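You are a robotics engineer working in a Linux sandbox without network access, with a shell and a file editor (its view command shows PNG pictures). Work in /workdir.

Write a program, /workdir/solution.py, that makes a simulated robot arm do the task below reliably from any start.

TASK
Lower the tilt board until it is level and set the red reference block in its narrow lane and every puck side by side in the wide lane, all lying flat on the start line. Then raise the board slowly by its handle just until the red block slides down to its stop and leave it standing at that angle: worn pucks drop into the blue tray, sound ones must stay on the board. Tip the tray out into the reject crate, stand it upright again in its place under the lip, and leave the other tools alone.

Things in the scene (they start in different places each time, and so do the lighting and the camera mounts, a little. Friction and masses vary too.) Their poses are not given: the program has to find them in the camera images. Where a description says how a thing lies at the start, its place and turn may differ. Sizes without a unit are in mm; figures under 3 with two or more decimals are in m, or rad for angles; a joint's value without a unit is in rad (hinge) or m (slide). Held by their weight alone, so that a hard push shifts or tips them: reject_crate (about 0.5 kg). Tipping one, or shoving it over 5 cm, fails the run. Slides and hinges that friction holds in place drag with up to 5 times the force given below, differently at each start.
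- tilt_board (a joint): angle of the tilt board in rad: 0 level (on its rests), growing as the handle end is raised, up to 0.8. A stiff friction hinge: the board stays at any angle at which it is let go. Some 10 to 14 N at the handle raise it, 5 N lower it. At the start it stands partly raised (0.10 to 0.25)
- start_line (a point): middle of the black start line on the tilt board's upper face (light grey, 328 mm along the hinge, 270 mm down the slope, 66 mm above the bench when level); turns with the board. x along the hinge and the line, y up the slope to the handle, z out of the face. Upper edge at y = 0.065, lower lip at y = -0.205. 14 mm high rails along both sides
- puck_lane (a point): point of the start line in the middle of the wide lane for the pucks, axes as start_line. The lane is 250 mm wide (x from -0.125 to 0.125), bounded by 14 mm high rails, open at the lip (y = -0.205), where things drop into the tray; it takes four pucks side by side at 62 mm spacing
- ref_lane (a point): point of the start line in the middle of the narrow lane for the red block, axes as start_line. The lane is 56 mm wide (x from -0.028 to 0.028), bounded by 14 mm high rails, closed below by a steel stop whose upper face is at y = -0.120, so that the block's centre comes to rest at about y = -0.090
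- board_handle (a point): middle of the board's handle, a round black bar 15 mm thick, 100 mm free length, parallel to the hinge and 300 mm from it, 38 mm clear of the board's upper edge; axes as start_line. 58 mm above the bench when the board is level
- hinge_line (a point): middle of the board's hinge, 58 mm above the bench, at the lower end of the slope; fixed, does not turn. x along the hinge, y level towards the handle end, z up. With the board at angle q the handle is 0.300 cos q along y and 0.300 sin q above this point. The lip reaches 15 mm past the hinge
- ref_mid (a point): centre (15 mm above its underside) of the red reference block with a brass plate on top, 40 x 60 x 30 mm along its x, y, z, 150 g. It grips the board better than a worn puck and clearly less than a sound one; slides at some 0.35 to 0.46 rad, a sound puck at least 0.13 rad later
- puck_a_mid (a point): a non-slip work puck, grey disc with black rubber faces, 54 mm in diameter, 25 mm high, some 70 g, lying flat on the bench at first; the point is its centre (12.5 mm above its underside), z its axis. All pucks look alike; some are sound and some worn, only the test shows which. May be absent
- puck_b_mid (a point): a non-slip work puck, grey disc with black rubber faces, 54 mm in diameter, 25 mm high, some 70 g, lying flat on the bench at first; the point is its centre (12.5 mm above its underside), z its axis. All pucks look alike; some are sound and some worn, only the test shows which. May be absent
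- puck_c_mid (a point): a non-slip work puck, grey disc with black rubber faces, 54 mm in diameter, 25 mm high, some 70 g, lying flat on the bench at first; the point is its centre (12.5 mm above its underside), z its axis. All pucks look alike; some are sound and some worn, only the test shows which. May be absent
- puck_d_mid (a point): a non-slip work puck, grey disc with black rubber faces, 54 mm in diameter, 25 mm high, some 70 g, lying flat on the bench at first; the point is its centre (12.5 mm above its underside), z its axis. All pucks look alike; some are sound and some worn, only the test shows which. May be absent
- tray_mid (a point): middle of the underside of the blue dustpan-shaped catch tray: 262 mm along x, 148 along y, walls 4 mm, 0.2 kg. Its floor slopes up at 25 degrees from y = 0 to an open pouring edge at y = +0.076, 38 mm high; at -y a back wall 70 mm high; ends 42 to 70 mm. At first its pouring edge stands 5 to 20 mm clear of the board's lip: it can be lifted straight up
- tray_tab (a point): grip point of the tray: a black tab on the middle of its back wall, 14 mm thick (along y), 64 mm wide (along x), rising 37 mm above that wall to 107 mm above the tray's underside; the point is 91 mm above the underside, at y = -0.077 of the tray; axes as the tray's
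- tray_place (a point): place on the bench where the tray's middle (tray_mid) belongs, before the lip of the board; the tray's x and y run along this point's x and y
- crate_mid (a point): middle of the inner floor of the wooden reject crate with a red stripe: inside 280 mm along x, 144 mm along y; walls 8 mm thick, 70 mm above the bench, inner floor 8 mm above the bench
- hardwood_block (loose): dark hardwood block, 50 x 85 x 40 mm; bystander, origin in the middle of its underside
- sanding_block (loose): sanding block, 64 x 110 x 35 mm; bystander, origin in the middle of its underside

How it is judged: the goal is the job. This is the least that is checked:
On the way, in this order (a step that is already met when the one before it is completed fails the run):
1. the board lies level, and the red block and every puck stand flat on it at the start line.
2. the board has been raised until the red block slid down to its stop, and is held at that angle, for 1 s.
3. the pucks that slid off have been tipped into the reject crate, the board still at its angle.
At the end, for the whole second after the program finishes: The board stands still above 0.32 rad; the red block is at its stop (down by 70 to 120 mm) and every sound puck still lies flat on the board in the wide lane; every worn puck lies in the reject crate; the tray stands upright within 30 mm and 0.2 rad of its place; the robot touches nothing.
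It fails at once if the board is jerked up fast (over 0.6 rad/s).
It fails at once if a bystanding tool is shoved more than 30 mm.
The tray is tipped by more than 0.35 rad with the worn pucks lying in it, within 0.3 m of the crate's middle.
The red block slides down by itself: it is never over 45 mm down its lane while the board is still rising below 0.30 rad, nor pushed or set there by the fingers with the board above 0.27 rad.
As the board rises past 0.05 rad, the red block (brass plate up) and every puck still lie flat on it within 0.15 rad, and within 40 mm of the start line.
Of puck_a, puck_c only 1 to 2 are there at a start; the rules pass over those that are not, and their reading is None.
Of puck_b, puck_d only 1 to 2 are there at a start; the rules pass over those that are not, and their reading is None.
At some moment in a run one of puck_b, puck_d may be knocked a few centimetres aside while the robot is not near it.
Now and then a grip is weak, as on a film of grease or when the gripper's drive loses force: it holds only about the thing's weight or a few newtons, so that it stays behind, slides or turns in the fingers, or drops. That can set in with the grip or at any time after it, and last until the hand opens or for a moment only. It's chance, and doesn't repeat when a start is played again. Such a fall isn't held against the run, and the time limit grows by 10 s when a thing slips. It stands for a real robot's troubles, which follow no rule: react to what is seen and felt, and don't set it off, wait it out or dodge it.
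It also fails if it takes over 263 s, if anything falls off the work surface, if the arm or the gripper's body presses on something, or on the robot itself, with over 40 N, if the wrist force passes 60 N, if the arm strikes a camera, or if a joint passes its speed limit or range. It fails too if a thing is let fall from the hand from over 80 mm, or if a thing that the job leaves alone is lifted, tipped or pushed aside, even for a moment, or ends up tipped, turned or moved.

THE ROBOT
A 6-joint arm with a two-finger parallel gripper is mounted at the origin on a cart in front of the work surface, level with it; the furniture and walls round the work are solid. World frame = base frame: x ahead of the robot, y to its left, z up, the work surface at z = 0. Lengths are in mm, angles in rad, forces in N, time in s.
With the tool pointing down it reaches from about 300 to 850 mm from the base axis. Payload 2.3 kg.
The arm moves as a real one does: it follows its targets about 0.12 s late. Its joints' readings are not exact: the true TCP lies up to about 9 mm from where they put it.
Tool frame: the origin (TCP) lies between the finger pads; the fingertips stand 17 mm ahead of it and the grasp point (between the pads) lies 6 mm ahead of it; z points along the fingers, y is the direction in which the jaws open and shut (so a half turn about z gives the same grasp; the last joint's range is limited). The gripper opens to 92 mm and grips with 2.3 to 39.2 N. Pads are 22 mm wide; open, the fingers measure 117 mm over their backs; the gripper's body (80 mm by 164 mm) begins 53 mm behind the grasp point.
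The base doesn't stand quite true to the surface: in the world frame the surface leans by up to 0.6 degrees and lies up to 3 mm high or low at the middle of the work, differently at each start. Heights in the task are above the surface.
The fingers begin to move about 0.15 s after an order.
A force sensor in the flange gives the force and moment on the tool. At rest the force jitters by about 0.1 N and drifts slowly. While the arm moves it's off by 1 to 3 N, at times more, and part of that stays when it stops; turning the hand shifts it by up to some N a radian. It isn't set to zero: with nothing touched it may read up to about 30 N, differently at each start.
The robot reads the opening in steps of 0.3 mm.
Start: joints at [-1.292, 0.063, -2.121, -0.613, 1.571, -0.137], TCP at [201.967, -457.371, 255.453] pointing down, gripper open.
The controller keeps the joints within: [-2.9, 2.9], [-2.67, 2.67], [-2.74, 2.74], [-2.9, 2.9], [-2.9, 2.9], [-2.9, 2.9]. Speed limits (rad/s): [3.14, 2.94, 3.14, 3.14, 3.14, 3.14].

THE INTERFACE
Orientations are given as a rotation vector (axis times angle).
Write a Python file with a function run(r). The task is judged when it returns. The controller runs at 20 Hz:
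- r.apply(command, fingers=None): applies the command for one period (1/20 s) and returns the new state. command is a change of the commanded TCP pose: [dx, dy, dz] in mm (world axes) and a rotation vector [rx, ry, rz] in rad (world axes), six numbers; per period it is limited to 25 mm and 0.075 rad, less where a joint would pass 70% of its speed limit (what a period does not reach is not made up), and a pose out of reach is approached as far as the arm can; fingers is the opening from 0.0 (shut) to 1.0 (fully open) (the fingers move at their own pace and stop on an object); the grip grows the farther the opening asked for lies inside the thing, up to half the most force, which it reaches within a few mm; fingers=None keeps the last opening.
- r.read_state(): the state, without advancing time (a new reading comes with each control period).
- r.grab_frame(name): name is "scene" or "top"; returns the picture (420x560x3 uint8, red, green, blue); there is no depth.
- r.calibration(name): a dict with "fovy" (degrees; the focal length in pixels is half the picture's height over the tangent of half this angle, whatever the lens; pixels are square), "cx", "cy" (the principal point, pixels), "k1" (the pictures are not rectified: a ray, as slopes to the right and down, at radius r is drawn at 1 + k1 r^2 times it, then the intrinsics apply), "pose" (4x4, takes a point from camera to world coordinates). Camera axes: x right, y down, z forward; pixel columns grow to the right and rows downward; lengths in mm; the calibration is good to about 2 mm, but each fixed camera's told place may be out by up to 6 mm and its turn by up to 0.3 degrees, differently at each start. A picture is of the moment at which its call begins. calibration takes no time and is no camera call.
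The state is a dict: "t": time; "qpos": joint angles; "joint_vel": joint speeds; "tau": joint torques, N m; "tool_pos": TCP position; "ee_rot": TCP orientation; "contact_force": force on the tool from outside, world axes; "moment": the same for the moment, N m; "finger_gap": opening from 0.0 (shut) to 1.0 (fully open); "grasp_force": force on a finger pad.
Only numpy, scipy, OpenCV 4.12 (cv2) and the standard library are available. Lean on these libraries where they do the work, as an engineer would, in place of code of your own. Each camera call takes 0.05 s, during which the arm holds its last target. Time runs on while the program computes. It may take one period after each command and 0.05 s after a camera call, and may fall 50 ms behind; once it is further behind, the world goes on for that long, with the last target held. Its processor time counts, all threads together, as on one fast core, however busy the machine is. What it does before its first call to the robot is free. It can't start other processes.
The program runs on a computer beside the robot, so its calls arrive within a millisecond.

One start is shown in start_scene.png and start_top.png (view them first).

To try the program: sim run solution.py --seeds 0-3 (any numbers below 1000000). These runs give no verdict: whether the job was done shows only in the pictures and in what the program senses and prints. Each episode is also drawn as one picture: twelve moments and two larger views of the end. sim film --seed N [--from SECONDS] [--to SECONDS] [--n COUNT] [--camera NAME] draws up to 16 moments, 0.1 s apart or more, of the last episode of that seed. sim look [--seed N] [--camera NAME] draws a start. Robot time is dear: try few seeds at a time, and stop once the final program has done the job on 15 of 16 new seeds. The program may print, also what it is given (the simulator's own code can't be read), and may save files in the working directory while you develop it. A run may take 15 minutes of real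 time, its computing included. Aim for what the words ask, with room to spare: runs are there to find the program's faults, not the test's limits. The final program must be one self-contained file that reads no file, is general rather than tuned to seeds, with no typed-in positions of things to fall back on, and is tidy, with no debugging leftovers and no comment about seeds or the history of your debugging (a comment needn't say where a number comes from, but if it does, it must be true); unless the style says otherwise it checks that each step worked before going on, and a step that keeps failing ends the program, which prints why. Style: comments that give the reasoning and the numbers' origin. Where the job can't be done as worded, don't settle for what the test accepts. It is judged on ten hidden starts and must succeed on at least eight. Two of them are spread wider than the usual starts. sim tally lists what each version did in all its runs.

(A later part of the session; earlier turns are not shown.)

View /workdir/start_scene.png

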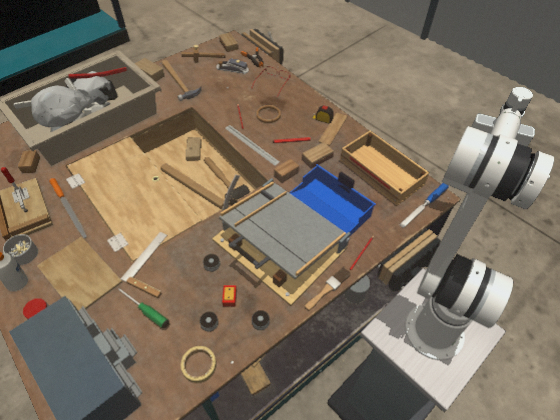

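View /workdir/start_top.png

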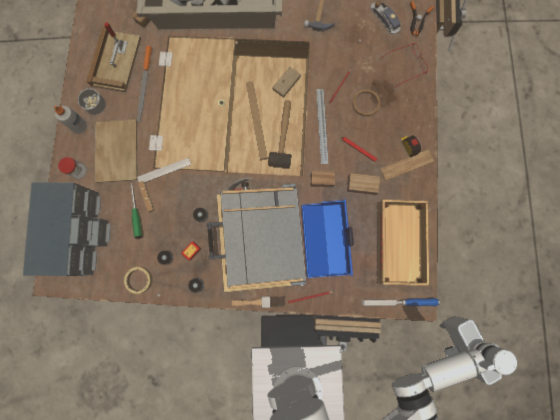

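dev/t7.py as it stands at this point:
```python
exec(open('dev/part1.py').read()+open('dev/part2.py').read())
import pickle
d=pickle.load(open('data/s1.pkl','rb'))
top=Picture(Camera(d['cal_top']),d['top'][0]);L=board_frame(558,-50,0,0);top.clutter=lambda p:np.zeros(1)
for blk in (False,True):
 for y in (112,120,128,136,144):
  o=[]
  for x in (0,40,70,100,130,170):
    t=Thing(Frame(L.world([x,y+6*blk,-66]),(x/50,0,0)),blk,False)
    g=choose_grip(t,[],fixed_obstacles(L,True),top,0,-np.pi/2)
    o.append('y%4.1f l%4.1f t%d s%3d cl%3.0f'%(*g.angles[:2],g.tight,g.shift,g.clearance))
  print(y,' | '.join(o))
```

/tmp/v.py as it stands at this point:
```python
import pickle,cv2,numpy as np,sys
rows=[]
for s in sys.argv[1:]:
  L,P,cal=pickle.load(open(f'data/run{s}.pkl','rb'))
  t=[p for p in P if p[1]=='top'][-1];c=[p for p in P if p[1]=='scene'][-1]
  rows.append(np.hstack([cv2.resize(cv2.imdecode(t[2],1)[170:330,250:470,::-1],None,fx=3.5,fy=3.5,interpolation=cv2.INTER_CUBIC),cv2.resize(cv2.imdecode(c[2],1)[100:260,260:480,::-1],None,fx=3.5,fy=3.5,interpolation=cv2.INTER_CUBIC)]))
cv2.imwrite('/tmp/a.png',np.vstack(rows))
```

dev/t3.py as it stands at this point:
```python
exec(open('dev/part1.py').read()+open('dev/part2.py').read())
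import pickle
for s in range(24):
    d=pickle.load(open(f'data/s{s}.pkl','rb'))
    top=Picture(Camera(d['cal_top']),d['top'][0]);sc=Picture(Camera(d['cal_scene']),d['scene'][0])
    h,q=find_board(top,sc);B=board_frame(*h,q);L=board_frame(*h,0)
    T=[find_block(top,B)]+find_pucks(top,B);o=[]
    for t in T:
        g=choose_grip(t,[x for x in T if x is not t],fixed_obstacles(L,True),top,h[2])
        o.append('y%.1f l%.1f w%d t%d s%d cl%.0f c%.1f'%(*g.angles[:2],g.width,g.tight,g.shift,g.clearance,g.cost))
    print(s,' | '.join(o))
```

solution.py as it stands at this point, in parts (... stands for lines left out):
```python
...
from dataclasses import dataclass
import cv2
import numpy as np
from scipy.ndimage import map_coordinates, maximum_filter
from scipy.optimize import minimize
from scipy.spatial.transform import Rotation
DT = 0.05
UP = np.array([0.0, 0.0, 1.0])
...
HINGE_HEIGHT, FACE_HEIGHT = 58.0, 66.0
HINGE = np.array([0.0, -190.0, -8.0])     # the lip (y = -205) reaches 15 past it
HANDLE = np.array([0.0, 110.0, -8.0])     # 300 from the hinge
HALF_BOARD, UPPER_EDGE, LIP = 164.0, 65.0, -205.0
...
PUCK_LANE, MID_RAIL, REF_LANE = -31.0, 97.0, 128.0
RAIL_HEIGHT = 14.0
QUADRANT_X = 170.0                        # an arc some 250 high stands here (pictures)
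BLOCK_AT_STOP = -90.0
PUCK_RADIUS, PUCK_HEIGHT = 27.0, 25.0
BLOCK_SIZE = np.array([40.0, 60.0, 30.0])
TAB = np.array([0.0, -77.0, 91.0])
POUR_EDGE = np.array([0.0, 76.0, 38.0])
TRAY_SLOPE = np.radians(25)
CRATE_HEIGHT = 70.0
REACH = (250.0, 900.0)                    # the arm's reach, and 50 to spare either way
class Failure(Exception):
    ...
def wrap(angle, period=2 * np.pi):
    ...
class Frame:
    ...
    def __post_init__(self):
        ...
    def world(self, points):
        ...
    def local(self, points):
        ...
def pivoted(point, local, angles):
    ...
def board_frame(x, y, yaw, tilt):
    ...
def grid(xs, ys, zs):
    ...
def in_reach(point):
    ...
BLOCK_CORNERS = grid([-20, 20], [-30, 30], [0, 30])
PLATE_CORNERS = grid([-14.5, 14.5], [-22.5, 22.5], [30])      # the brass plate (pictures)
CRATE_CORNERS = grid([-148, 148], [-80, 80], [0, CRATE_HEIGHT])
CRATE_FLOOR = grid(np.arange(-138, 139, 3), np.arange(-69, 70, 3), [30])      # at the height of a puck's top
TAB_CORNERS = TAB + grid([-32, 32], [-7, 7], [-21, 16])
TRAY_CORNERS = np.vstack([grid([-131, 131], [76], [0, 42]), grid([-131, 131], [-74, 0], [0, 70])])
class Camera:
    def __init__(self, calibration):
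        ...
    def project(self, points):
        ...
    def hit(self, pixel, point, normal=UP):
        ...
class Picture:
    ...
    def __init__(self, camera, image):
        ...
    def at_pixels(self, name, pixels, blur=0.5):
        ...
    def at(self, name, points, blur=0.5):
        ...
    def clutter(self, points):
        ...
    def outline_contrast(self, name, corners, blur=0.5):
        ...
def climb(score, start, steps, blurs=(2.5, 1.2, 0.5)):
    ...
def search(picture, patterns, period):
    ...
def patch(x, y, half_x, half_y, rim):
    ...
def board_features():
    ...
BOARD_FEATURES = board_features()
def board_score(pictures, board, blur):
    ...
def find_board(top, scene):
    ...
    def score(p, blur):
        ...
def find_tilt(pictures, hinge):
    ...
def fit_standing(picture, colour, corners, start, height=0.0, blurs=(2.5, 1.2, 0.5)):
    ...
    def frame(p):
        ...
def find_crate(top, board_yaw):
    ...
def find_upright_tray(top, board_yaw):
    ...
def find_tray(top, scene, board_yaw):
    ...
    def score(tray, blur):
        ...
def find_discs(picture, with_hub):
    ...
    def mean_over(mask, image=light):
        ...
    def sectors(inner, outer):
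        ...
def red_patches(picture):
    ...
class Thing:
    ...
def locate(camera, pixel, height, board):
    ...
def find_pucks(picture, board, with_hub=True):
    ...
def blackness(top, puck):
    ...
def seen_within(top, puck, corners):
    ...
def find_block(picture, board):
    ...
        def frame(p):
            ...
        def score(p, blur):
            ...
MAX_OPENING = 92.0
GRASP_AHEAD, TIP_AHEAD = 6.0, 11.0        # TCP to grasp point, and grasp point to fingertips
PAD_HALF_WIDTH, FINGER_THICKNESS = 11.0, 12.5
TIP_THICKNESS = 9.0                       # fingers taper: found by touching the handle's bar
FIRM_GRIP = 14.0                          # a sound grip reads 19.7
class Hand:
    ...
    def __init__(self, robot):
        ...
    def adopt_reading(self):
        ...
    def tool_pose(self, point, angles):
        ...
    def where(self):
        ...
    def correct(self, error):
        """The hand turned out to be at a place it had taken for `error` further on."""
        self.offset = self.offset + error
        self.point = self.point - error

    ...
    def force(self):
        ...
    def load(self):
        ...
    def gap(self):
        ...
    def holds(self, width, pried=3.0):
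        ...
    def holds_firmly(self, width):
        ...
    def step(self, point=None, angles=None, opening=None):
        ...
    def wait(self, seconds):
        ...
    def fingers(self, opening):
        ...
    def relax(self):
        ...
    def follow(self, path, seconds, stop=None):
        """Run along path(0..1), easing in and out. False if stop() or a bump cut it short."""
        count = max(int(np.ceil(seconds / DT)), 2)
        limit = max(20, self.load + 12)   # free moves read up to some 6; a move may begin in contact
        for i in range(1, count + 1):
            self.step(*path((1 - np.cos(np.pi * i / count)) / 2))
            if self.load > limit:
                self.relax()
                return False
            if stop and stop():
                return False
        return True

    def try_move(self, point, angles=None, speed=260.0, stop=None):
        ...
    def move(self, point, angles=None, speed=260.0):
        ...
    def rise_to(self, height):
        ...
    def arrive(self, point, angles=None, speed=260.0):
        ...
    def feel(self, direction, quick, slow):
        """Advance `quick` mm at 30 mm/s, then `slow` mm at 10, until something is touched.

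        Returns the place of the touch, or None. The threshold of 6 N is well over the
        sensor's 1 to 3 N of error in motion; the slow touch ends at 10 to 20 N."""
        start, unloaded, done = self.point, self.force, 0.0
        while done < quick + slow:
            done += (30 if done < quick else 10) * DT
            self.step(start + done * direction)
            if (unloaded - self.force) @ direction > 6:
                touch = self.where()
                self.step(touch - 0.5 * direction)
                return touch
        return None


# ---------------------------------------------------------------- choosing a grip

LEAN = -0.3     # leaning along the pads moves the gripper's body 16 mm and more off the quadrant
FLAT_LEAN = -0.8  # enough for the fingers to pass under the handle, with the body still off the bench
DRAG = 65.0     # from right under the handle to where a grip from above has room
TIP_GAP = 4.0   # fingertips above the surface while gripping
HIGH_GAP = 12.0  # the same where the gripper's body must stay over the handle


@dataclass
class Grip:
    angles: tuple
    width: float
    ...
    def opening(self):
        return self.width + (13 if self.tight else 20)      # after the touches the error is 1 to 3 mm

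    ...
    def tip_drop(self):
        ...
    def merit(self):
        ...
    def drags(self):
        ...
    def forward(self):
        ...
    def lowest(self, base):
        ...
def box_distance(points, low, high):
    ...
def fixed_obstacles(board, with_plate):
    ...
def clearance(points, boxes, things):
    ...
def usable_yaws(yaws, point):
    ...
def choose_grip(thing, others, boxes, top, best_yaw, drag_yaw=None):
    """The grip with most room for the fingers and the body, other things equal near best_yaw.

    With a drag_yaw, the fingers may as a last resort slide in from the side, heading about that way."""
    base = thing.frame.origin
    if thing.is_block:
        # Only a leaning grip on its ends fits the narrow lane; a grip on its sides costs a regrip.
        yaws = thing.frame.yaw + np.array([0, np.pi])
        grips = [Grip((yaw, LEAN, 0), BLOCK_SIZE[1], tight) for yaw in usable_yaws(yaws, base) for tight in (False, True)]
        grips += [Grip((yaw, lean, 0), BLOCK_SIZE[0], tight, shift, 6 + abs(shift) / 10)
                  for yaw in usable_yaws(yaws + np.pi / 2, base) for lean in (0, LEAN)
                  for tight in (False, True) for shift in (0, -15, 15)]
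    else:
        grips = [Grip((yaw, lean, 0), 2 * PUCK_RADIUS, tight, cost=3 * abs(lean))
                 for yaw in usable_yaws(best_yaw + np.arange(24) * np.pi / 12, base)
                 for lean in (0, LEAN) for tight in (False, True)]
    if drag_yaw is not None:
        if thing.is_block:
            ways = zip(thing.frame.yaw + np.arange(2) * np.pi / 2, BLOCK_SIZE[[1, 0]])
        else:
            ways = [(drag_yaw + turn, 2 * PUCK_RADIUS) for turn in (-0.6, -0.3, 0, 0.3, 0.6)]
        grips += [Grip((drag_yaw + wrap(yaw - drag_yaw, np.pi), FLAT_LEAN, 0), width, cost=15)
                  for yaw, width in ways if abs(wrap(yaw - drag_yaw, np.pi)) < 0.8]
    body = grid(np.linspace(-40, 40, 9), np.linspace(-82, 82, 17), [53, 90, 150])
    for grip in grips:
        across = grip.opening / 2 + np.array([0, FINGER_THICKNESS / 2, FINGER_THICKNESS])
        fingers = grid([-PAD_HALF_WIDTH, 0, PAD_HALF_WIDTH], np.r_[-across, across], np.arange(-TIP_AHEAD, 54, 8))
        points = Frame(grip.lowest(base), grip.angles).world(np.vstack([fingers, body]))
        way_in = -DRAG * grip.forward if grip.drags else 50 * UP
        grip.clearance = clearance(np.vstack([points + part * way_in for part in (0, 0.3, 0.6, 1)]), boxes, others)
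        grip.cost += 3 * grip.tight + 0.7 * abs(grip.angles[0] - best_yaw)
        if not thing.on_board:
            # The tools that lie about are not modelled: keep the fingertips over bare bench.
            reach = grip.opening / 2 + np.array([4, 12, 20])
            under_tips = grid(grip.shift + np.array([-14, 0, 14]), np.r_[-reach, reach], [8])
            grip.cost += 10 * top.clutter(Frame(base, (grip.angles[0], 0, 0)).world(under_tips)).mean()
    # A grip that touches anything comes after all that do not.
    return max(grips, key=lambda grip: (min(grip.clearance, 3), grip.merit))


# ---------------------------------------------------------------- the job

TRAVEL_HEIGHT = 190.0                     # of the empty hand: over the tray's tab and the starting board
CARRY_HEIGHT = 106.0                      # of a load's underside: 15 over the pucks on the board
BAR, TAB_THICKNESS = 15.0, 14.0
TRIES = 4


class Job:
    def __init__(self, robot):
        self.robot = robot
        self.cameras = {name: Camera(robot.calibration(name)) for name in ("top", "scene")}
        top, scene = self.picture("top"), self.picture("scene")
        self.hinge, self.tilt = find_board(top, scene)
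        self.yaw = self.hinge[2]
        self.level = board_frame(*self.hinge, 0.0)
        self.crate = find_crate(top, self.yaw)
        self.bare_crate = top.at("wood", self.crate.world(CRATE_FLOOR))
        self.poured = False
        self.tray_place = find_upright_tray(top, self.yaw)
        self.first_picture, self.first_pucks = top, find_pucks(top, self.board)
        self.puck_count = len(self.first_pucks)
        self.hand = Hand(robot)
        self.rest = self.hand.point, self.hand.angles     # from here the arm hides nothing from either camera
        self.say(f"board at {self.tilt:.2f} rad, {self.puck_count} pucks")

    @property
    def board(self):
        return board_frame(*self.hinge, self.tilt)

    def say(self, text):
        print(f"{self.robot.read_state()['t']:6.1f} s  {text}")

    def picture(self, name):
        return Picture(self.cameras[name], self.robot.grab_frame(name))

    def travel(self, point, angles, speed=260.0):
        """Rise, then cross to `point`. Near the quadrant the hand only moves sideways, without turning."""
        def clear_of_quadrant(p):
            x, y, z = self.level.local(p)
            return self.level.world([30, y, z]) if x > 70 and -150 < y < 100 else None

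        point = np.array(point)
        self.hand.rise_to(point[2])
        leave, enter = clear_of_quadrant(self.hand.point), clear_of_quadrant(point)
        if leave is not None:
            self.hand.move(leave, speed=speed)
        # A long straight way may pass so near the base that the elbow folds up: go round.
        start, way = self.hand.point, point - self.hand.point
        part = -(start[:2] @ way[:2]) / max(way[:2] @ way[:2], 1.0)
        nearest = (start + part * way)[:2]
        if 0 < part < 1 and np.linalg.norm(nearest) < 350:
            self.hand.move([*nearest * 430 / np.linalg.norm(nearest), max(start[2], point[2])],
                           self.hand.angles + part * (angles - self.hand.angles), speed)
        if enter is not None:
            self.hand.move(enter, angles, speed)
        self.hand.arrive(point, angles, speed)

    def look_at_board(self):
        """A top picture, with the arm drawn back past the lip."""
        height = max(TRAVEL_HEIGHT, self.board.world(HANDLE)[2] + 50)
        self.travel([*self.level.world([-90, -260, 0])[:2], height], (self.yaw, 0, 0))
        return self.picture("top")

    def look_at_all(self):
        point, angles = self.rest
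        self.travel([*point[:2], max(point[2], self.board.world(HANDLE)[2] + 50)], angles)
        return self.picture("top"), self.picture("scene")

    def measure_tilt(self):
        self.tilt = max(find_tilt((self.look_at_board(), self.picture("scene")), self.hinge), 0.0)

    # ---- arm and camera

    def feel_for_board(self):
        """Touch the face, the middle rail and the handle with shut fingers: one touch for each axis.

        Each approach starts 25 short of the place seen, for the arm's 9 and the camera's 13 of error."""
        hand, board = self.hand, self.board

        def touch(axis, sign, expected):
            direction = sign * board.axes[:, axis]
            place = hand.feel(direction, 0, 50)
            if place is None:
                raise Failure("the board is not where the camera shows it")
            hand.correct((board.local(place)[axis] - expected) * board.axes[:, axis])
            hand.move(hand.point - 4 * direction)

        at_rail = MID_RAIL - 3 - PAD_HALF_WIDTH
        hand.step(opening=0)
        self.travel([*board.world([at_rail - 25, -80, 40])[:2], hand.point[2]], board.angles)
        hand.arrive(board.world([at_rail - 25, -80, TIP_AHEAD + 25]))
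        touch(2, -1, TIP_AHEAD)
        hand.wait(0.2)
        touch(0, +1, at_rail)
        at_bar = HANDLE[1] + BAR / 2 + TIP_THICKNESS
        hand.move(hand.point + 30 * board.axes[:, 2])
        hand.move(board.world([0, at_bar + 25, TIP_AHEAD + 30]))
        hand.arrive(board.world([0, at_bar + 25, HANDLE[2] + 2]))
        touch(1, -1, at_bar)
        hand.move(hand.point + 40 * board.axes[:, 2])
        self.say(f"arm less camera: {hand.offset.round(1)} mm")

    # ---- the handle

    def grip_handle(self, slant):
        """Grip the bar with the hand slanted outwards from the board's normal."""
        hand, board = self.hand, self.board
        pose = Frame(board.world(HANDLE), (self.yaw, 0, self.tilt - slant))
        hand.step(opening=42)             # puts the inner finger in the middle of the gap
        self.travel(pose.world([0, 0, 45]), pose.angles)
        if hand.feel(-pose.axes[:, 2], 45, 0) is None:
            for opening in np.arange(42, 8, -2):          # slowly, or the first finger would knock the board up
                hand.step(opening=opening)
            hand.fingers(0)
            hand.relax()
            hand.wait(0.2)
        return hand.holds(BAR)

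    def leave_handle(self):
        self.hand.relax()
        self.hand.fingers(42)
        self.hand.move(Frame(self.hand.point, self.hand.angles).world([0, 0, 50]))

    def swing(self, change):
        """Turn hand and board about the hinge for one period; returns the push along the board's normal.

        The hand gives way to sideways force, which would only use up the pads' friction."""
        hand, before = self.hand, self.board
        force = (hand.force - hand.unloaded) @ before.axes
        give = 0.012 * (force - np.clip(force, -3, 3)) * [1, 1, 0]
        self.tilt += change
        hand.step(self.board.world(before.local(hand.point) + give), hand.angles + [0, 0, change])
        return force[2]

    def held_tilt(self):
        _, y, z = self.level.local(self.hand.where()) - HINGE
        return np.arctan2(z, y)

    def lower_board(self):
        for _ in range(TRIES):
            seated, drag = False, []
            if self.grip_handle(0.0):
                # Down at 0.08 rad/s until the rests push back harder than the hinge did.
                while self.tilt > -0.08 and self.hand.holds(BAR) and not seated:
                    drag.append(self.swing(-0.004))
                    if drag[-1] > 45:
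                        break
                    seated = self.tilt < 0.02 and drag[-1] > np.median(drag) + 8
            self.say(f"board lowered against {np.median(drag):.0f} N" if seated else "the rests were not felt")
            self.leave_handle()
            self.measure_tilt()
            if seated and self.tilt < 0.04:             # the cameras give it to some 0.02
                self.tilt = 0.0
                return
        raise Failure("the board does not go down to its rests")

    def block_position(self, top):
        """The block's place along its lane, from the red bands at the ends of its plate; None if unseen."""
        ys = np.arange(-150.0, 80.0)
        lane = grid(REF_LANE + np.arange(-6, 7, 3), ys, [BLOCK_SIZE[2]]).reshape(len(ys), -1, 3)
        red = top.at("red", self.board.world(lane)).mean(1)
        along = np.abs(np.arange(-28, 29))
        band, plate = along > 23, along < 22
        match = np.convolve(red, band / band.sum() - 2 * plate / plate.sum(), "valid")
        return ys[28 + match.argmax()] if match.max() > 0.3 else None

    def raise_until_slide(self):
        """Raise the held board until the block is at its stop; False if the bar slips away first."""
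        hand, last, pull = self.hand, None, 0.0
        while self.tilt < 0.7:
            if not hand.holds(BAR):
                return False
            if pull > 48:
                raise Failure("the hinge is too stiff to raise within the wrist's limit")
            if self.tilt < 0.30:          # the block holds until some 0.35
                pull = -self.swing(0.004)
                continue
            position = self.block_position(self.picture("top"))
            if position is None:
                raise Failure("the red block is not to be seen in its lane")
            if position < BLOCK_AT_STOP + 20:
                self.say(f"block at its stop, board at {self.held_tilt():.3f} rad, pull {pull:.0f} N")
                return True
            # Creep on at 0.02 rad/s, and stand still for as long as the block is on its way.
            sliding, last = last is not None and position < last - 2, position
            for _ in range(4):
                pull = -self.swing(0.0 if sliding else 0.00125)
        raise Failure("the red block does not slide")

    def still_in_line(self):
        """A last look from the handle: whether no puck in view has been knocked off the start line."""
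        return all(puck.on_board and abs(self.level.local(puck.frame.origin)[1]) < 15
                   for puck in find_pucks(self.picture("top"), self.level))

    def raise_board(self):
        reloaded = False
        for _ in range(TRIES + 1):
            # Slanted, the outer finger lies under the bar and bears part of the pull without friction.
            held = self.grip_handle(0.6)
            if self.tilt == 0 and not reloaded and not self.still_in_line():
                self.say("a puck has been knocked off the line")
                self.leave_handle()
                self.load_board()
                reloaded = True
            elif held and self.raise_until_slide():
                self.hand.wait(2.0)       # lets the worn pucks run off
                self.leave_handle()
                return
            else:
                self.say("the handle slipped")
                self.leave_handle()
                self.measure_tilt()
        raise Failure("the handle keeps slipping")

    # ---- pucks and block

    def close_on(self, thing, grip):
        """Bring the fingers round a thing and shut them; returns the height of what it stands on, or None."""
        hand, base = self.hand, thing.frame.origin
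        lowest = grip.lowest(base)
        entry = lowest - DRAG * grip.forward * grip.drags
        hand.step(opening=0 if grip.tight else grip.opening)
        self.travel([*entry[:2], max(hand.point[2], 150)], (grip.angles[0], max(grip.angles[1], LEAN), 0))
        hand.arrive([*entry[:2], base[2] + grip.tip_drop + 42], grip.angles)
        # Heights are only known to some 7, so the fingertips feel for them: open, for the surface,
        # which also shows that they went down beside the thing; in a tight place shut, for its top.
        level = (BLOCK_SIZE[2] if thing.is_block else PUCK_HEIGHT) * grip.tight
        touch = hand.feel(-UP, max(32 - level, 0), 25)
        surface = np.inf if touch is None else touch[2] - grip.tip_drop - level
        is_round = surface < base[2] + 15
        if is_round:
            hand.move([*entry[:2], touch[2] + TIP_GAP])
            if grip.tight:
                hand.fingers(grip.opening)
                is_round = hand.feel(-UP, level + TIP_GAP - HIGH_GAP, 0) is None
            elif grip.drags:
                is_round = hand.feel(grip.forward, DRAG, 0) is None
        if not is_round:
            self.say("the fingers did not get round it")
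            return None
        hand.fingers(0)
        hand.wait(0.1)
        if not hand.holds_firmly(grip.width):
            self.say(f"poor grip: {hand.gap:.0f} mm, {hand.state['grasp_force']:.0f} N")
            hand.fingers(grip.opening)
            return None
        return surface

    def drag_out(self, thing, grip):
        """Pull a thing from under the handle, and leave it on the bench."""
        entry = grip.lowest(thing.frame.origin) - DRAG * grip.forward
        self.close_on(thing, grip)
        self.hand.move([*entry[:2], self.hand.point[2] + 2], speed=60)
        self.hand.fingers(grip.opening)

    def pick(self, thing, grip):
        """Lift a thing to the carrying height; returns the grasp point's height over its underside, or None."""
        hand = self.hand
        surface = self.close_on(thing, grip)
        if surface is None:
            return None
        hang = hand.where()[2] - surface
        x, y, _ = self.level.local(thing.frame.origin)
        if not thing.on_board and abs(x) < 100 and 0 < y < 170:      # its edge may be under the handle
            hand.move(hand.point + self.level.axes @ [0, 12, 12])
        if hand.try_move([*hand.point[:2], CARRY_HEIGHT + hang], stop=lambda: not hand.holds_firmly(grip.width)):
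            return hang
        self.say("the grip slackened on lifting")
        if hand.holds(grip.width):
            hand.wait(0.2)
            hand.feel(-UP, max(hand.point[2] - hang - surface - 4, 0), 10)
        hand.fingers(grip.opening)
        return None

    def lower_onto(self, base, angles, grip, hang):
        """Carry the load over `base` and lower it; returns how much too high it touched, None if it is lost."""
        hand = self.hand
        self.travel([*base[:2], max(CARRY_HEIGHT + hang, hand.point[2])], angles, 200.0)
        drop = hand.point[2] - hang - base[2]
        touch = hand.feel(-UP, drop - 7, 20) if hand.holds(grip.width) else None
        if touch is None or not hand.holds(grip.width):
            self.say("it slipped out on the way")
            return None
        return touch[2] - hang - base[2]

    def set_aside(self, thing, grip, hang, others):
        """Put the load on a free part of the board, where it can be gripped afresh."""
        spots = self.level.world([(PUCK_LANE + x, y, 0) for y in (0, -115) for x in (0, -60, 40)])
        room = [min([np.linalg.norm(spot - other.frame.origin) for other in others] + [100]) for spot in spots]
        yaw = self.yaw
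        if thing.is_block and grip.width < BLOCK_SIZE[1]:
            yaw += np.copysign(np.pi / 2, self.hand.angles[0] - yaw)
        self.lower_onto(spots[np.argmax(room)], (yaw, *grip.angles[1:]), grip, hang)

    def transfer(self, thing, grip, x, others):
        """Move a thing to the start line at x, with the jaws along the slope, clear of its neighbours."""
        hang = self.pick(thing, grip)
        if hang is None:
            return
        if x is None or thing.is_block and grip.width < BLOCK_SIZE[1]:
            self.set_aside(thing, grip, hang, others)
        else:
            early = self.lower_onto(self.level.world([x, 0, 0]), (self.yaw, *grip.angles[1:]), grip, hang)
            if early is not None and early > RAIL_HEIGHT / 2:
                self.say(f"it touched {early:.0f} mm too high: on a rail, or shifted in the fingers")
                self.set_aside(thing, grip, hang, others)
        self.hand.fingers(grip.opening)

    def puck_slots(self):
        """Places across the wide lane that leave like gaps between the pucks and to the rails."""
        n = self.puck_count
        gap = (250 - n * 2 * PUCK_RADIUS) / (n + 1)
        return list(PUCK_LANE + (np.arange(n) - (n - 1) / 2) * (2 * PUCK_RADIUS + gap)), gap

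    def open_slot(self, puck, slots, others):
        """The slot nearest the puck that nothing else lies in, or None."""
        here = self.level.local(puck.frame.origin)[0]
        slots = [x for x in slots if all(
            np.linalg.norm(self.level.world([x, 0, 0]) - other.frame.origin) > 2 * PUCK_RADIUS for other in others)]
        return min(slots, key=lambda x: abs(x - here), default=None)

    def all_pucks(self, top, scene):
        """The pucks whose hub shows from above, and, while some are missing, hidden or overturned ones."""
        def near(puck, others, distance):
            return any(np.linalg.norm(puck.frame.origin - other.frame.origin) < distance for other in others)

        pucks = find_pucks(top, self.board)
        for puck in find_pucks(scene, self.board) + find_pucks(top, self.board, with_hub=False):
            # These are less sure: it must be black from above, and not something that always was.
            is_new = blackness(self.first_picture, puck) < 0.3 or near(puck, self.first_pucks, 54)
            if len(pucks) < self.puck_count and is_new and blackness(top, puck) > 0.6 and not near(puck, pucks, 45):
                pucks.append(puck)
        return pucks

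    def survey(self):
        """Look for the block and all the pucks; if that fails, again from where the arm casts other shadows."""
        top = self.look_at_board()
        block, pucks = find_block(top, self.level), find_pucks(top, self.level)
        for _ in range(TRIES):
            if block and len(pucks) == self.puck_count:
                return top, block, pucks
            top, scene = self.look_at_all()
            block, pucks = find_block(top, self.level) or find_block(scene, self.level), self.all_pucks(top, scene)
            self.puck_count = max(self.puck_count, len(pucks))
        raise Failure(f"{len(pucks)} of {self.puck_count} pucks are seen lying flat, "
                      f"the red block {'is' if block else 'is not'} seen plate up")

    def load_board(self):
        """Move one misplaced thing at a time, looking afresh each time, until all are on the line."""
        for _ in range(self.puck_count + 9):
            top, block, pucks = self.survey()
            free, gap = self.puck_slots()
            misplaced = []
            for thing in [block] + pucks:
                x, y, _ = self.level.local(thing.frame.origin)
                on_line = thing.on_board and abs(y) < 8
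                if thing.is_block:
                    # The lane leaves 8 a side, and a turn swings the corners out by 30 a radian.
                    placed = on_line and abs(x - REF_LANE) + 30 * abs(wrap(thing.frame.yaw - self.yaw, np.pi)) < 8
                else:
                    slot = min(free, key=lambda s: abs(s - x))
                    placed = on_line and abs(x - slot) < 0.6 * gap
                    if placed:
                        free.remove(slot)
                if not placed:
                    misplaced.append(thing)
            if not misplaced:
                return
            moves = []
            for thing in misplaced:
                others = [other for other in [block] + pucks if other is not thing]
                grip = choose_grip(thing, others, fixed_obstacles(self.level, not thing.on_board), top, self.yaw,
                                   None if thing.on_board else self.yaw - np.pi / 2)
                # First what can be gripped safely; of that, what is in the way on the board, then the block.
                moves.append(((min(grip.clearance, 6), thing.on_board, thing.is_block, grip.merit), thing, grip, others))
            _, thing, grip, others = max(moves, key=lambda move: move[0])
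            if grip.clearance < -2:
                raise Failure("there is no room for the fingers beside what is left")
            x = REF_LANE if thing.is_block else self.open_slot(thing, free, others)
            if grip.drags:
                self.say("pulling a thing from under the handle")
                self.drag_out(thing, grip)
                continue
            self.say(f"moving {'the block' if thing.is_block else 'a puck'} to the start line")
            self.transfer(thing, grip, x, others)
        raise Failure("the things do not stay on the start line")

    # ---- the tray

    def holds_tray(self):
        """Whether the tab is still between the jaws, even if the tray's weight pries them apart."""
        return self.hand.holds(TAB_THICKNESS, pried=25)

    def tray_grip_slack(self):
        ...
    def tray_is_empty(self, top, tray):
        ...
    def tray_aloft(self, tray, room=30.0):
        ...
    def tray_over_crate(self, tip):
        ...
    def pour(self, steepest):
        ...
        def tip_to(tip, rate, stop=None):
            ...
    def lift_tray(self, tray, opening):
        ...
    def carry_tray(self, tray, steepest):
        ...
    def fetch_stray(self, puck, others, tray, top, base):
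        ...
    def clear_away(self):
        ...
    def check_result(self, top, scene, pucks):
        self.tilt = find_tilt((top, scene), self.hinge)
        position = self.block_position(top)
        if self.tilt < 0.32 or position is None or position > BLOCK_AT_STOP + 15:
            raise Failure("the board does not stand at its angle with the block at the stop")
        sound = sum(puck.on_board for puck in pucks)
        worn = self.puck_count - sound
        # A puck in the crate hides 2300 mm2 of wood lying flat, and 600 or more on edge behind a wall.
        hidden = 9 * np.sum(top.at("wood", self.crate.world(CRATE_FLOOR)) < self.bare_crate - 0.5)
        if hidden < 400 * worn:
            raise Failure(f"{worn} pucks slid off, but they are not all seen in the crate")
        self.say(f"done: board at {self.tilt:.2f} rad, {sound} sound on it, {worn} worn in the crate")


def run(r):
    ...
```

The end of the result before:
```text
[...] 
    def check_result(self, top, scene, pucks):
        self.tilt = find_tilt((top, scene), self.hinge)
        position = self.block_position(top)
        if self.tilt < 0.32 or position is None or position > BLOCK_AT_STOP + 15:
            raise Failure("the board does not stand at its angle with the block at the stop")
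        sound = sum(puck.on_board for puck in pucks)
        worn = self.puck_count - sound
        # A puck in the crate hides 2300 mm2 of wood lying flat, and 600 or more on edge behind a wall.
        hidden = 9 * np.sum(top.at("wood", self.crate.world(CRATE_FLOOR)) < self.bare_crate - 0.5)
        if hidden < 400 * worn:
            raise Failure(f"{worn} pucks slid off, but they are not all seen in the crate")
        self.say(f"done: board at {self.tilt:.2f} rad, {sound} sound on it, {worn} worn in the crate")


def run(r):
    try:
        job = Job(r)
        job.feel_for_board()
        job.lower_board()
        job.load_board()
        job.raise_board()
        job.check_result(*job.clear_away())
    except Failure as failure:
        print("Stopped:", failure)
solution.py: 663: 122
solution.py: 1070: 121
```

```bash
cd /workdir; python3 - <<'E'
import pickle,numpy as np
for s in (0,5,18,20,21,23,100,101):
    L=pickle.load(open(f'data/run{s}.pkl','rb'))[0]
    g=np.array([l['finger_gap']*92 for l in L]);f=np.array([l['grasp_force'] for l in L]);y=np.array([l['tool_pos'][1] for l in L])
    m=(g>12)&(g<15);m=np.convolve(m,np.ones(13),'same')==13
    print(s,'handle',f[m&(y>50)].min().round(1),f[m&(y>50)].max().round(1),'tray',f[m&(y<0)].min().round(1))
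s=open('dev/part2.py').read()
def rep(a,b):
    global s
    assert a in s,a
    s=s.replace(a,b)
rep("while self.tilt > -0.08 and self.hand.holds(BAR) and not seated","while self.tilt > -0.08 and self.hand.holds_firmly(BAR) and not seated")
rep("            if not hand.holds(BAR):\n                return False","            if not hand.holds_firmly(BAR):\n                return False")
rep('''        self.travel(pose.world([0, 0, 45]), pose.angles)
''','''        above = pose.world([0, 0, 45])
        self.travel([*above[:2], max(hand.point[2], above[2])], pose.angles)
        hand.arrive(above)
''')
rep('''        fingers = grid([-PAD_HALF_WIDTH, 0, PAD_HALF_WIDTH], np.r_[-across, across], np.arange(-TIP_AHEAD, 54, 8))
''','''        shut = [-FINGER_THICKNESS, 0, FINGER_THICKNESS] if grip.tight else []      # they first feel for its top
        fingers = grid([-PAD_HALF_WIDTH, 0, PAD_HALF_WIDTH], np.r_[-across, shut, across], np.arange(-TIP_AHEAD, 54, 8))
''')
rep('''"""The hand turned out to be at a place it had taken for `error` further on."""''','''"""A touch has shown that where() reads too much by `error`."""''')
rep("# free moves read up to some 6; a move may begin in contact","# far over the sensor's error; a move may begin in contact")
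rep("the slow touch ends at 10 to 20 N","a slow touch peaks at 10 to 30 N")
rep("and 600 or more on edge behind a wall.","1350 on edge, and less behind a wall.")
rep('''        grips = [Grip((yaw, LEAN, 0), BLOCK_SIZE[1], tight) for yaw in usable_yaws(yaws, base) for tight in (False, True)]''','''        grips = [Grip((yaw, LEAN, 0), BLOCK_SIZE[1], tight)
                 for yaw in usable_yaws(yaws, base) for tight in (False, True)]''')
rep('''LEAN = -0.3     # leaning along the pads moves the gripper's body 16 mm and more off the quadrant
FLAT_LEAN = -0.8  # enough for the fingers to pass under the handle, with the body still off the bench
DRAG = 65.0     # from right under the handle to where a grip from above has room
TIP_GAP = 4.0   # fingertips above the surface while gripping
HIGH_GAP = 12.0  # the same''','''LEAN = -0.3         # leaning along the pads moves the gripper's body 16 and more off the quadrant
FLAT_LEAN = -0.8    # enough for the fingers to pass under the handle, with the body still off the bench
DRAG = 65.0         # from right under the handle to where a grip from above has room
TIP_GAP = 4.0       # fingertips above the surface while gripping
HIGH_GAP = 12.0     # the same''')
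rep("# after the touches the error is 1 to 3 mm","# after the touches, errors of up to 4 remain")
a=s.index("    def load_board");b=s.index("    # ---- the tray")
s=s[:a]+'''    def take_stock(self, block, pucks):
        """The things that are not yet in their places on the start line, and the slots still to be filled."""
        free, gap = self.puck_slots()
        misplaced = []
        for thing in [block] + pucks:
            x, y, _ = self.level.local(thing.frame.origin)
            on_line = thing.on_board and abs(y) < 8
            if thing.is_block:
                # The lane leaves 8 a side, and a turn swings the corners out by 30 a radian.
                placed = on_line and abs(x - REF_LANE) + 30 * abs(wrap(thing.frame.yaw - self.yaw, np.pi)) < 8
            else:
                slot = min(free, key=lambda s: abs(s - x))
                placed = on_line and abs(x - slot) < 0.6 * gap
                if placed:
                    free.remove(slot)
            if not placed:
                misplaced.append(thing)
        return misplaced, free

    def load_board(self):
        """Move one misplaced thing at a time, looking afresh each time, until all are on the line."""
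        for _ in range(self.puck_count + 9):
            top, block, pucks = self.survey()
            misplaced, free = self.take_stock(block, pucks)
            if not misplaced:
                self.say("all on the start line")
                return
            moves = []
            for thing in misplaced:
                others = [other for other in [block] + pucks if other is not thing]
                grip = choose_grip(thing, others, fixed_obstacles(self.level, not thing.on_board), top, self.yaw,
                                   None if thing.on_board else self.yaw - np.pi / 2)
                # First what can be gripped safely; of that, what is in the way on the board, then the block.
                priority = min(grip.clearance, 6), thing.on_board, thing.is_block, grip.merit
                moves.append((priority, thing, grip, others))
            _, thing, grip, others = max(moves, key=lambda move: move[0])
            if grip.clearance < -2:
                raise Failure("there is no room for the fingers beside what is left")
            name = "the block" if thing.is_block else "a puck"
            if grip.drags:
                self.say(f"pulling {name} from under the handle")
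                self.drag_out(thing, grip)
            else:
                self.say(f"moving {name} from the {'board' if thing.on_board else 'bench'}")
                self.transfer(thing, grip, REF_LANE if thing.is_block else self.open_slot(thing, free, others), others)
        raise Failure("the things do not stay on the start line")

'''+s[b:]
rep('''self.say(f"done: board at {self.tilt:.2f} rad, {sound} sound on it, {worn} worn in the crate")''','''self.say(f"done: board at {self.tilt:.2f} rad, block {-position:.0f} mm down, "
                 f"{sound} sound on the board, {worn} worn in the crate")''')
open('dev/part2.py','w').write(s)
E
cat dev/part1.py dev/part2.py > solution.py; python3 dev/t7.py; python3 dev/t3.py | cut -c1-45 | grep -e "t1" -e "cl[0-5] " ; awk 'length>120' solution.py; wc -l solution.py
```

```text
0 handle 19.6 19.7 tray 19.6
5 handle 19.6 19.6 tray 19.6
18 handle 19.6 19.7 tray 19.6
20 handle 19.6 19.7 tray 19.6
21 handle 19.6 19.7 tray 19.6
23 handle 19.6 19.7 tray 19.6
100 handle 19.6 19.7 tray 19.6
101 handle 19.6 19.7 tray 19.6
112 y-1.6 l-0.8 t0 s  0 cl  7 | y-1.6 l-0.8 t0 s  0 cl  7 | y-1.6 l-0.8 t0 s  0 cl  7 | y-1.6 l-0.8 t0 s  0 cl  7 | y-1.6 l-0.3 t1 s  0 cl 12 | y-1.6 l-0.3 t0 s  0 cl 14
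120 y-1.6 l-0.8 t0 s  0 cl 13 | y-1.6 l-0.8 t0 s  0 cl 13 | y-1.6 l-0.8 t0 s  0 cl 13 | y-2.1 l-0.3 t1 s  0 cl  5 | y-1.6 l-0.3 t1 s  0 cl 14 | y 1.3 l 0.0 t0 s  0 cl 15
128 y-1.6 l-0.8 t0 s  0 cl 19 | y-1.8 l-0.3 t0 s  0 cl  3 | y-2.1 l-0.3 t0 s  0 cl  6 | y-2.1 l-0.3 t1 s  0 cl 11 | y-1.8 l-0.3 t0 s  0 cl 10 | y 1.0 l 0.0 t0 s  0 cl 17
136 y 1.6 l 0.0 t1 s  0 cl  5 | y-1.8 l-0.3 t0 s  0 cl  6 | y-1.8 l-0.3 t0 s  0 cl  9 | y-2.1 l-0.3 t0 s  0 cl 15 | y-1.8 l-0.3 t0 s  0 cl 14 | y 1.0 l 0.0 t0 s  0 cl 24
144 y-1.6 l-0.3 t0 s  0 cl  9 | y-1.6 l-0.3 t0 s  0 cl  9 | y-2.1 l-0.3 t0 s  0 cl 10 | y-1.8 l-0.3 t0 s  0 cl 14 | y 1.0 l 0.0 t0 s  0 cl 12 | y 0.8 l 0.0 t0 s  0 cl 13
112 y-1.6 l-0.8 t0 s  0 cl 12 | y-2.3 l-0.8 t0 s  0 cl -4 | y-1.7 l-0.8 t0 s  0 cl 10 | y 0.4 l 0.0 t1 s 15 cl -1 | y-2.1 l-0.3 t0 s-15 cl 13 | y-1.3 l-0.3 t0 s-15 cl 22
120 y-1.6 l-0.3 t0 s-15 cl  7 | y-2.3 l-0.8 t0 s  0 cl -0 | y-1.7 l-0.8 t0 s  0 cl 18 | y 0.4 l 0.0 t1 s 15 cl  2 | y-2.1 l-0.3 t0 s-15 cl 21 | y-1.3 l-0.3 t0 s  0 cl 18
128 y-1.6 l-0.3 t0 s-15 cl 11 | y-2.3 l-0.8 t0 s  0 cl  4 | y-1.7 l-0.3 t0 s  0 cl  7 | y 0.4 l 0.0 t1 s 15 cl  7 | y-2.1 l-0.3 t0 s  0 cl 16 | y-1.3 l-0.3 t0 s  0 cl 26
136 y-1.6 l-0.3 t0 s-15 cl 17 | y-2.3 l-0.8 t0 s  0 cl 11 | y-1.7 l-0.3 t0 s  0 cl  9 | y 0.4 l 0.0 t1 s 15 cl 10 | y-2.1 l-0.3 t0 s  0 cl 24 | y-1.3 l 0.0 t0 s  0 cl 17
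144 y-1.6 l-0.3 t0 s  0 cl 12 | y-2.3 l-0.8 t0 s  0 cl 18 | y-1.7 l-0.3 t0 s  0 cl 13 | y 0.4 l 0.0 t1 s 15 cl 10 | y 1.0 l 0.0 t0 s  0 cl 15 | y-1.3 l 0.0 t0 s  0 cl 25
0 y0.6 l0.0 w40 t1 s15 cl9 c11.8 | y-0.1 l0.0
8 y0.2 l-0.3 w60 t1 s0 cl12 c3.1 | y0.0 l0.0 
1250 solution.py
```

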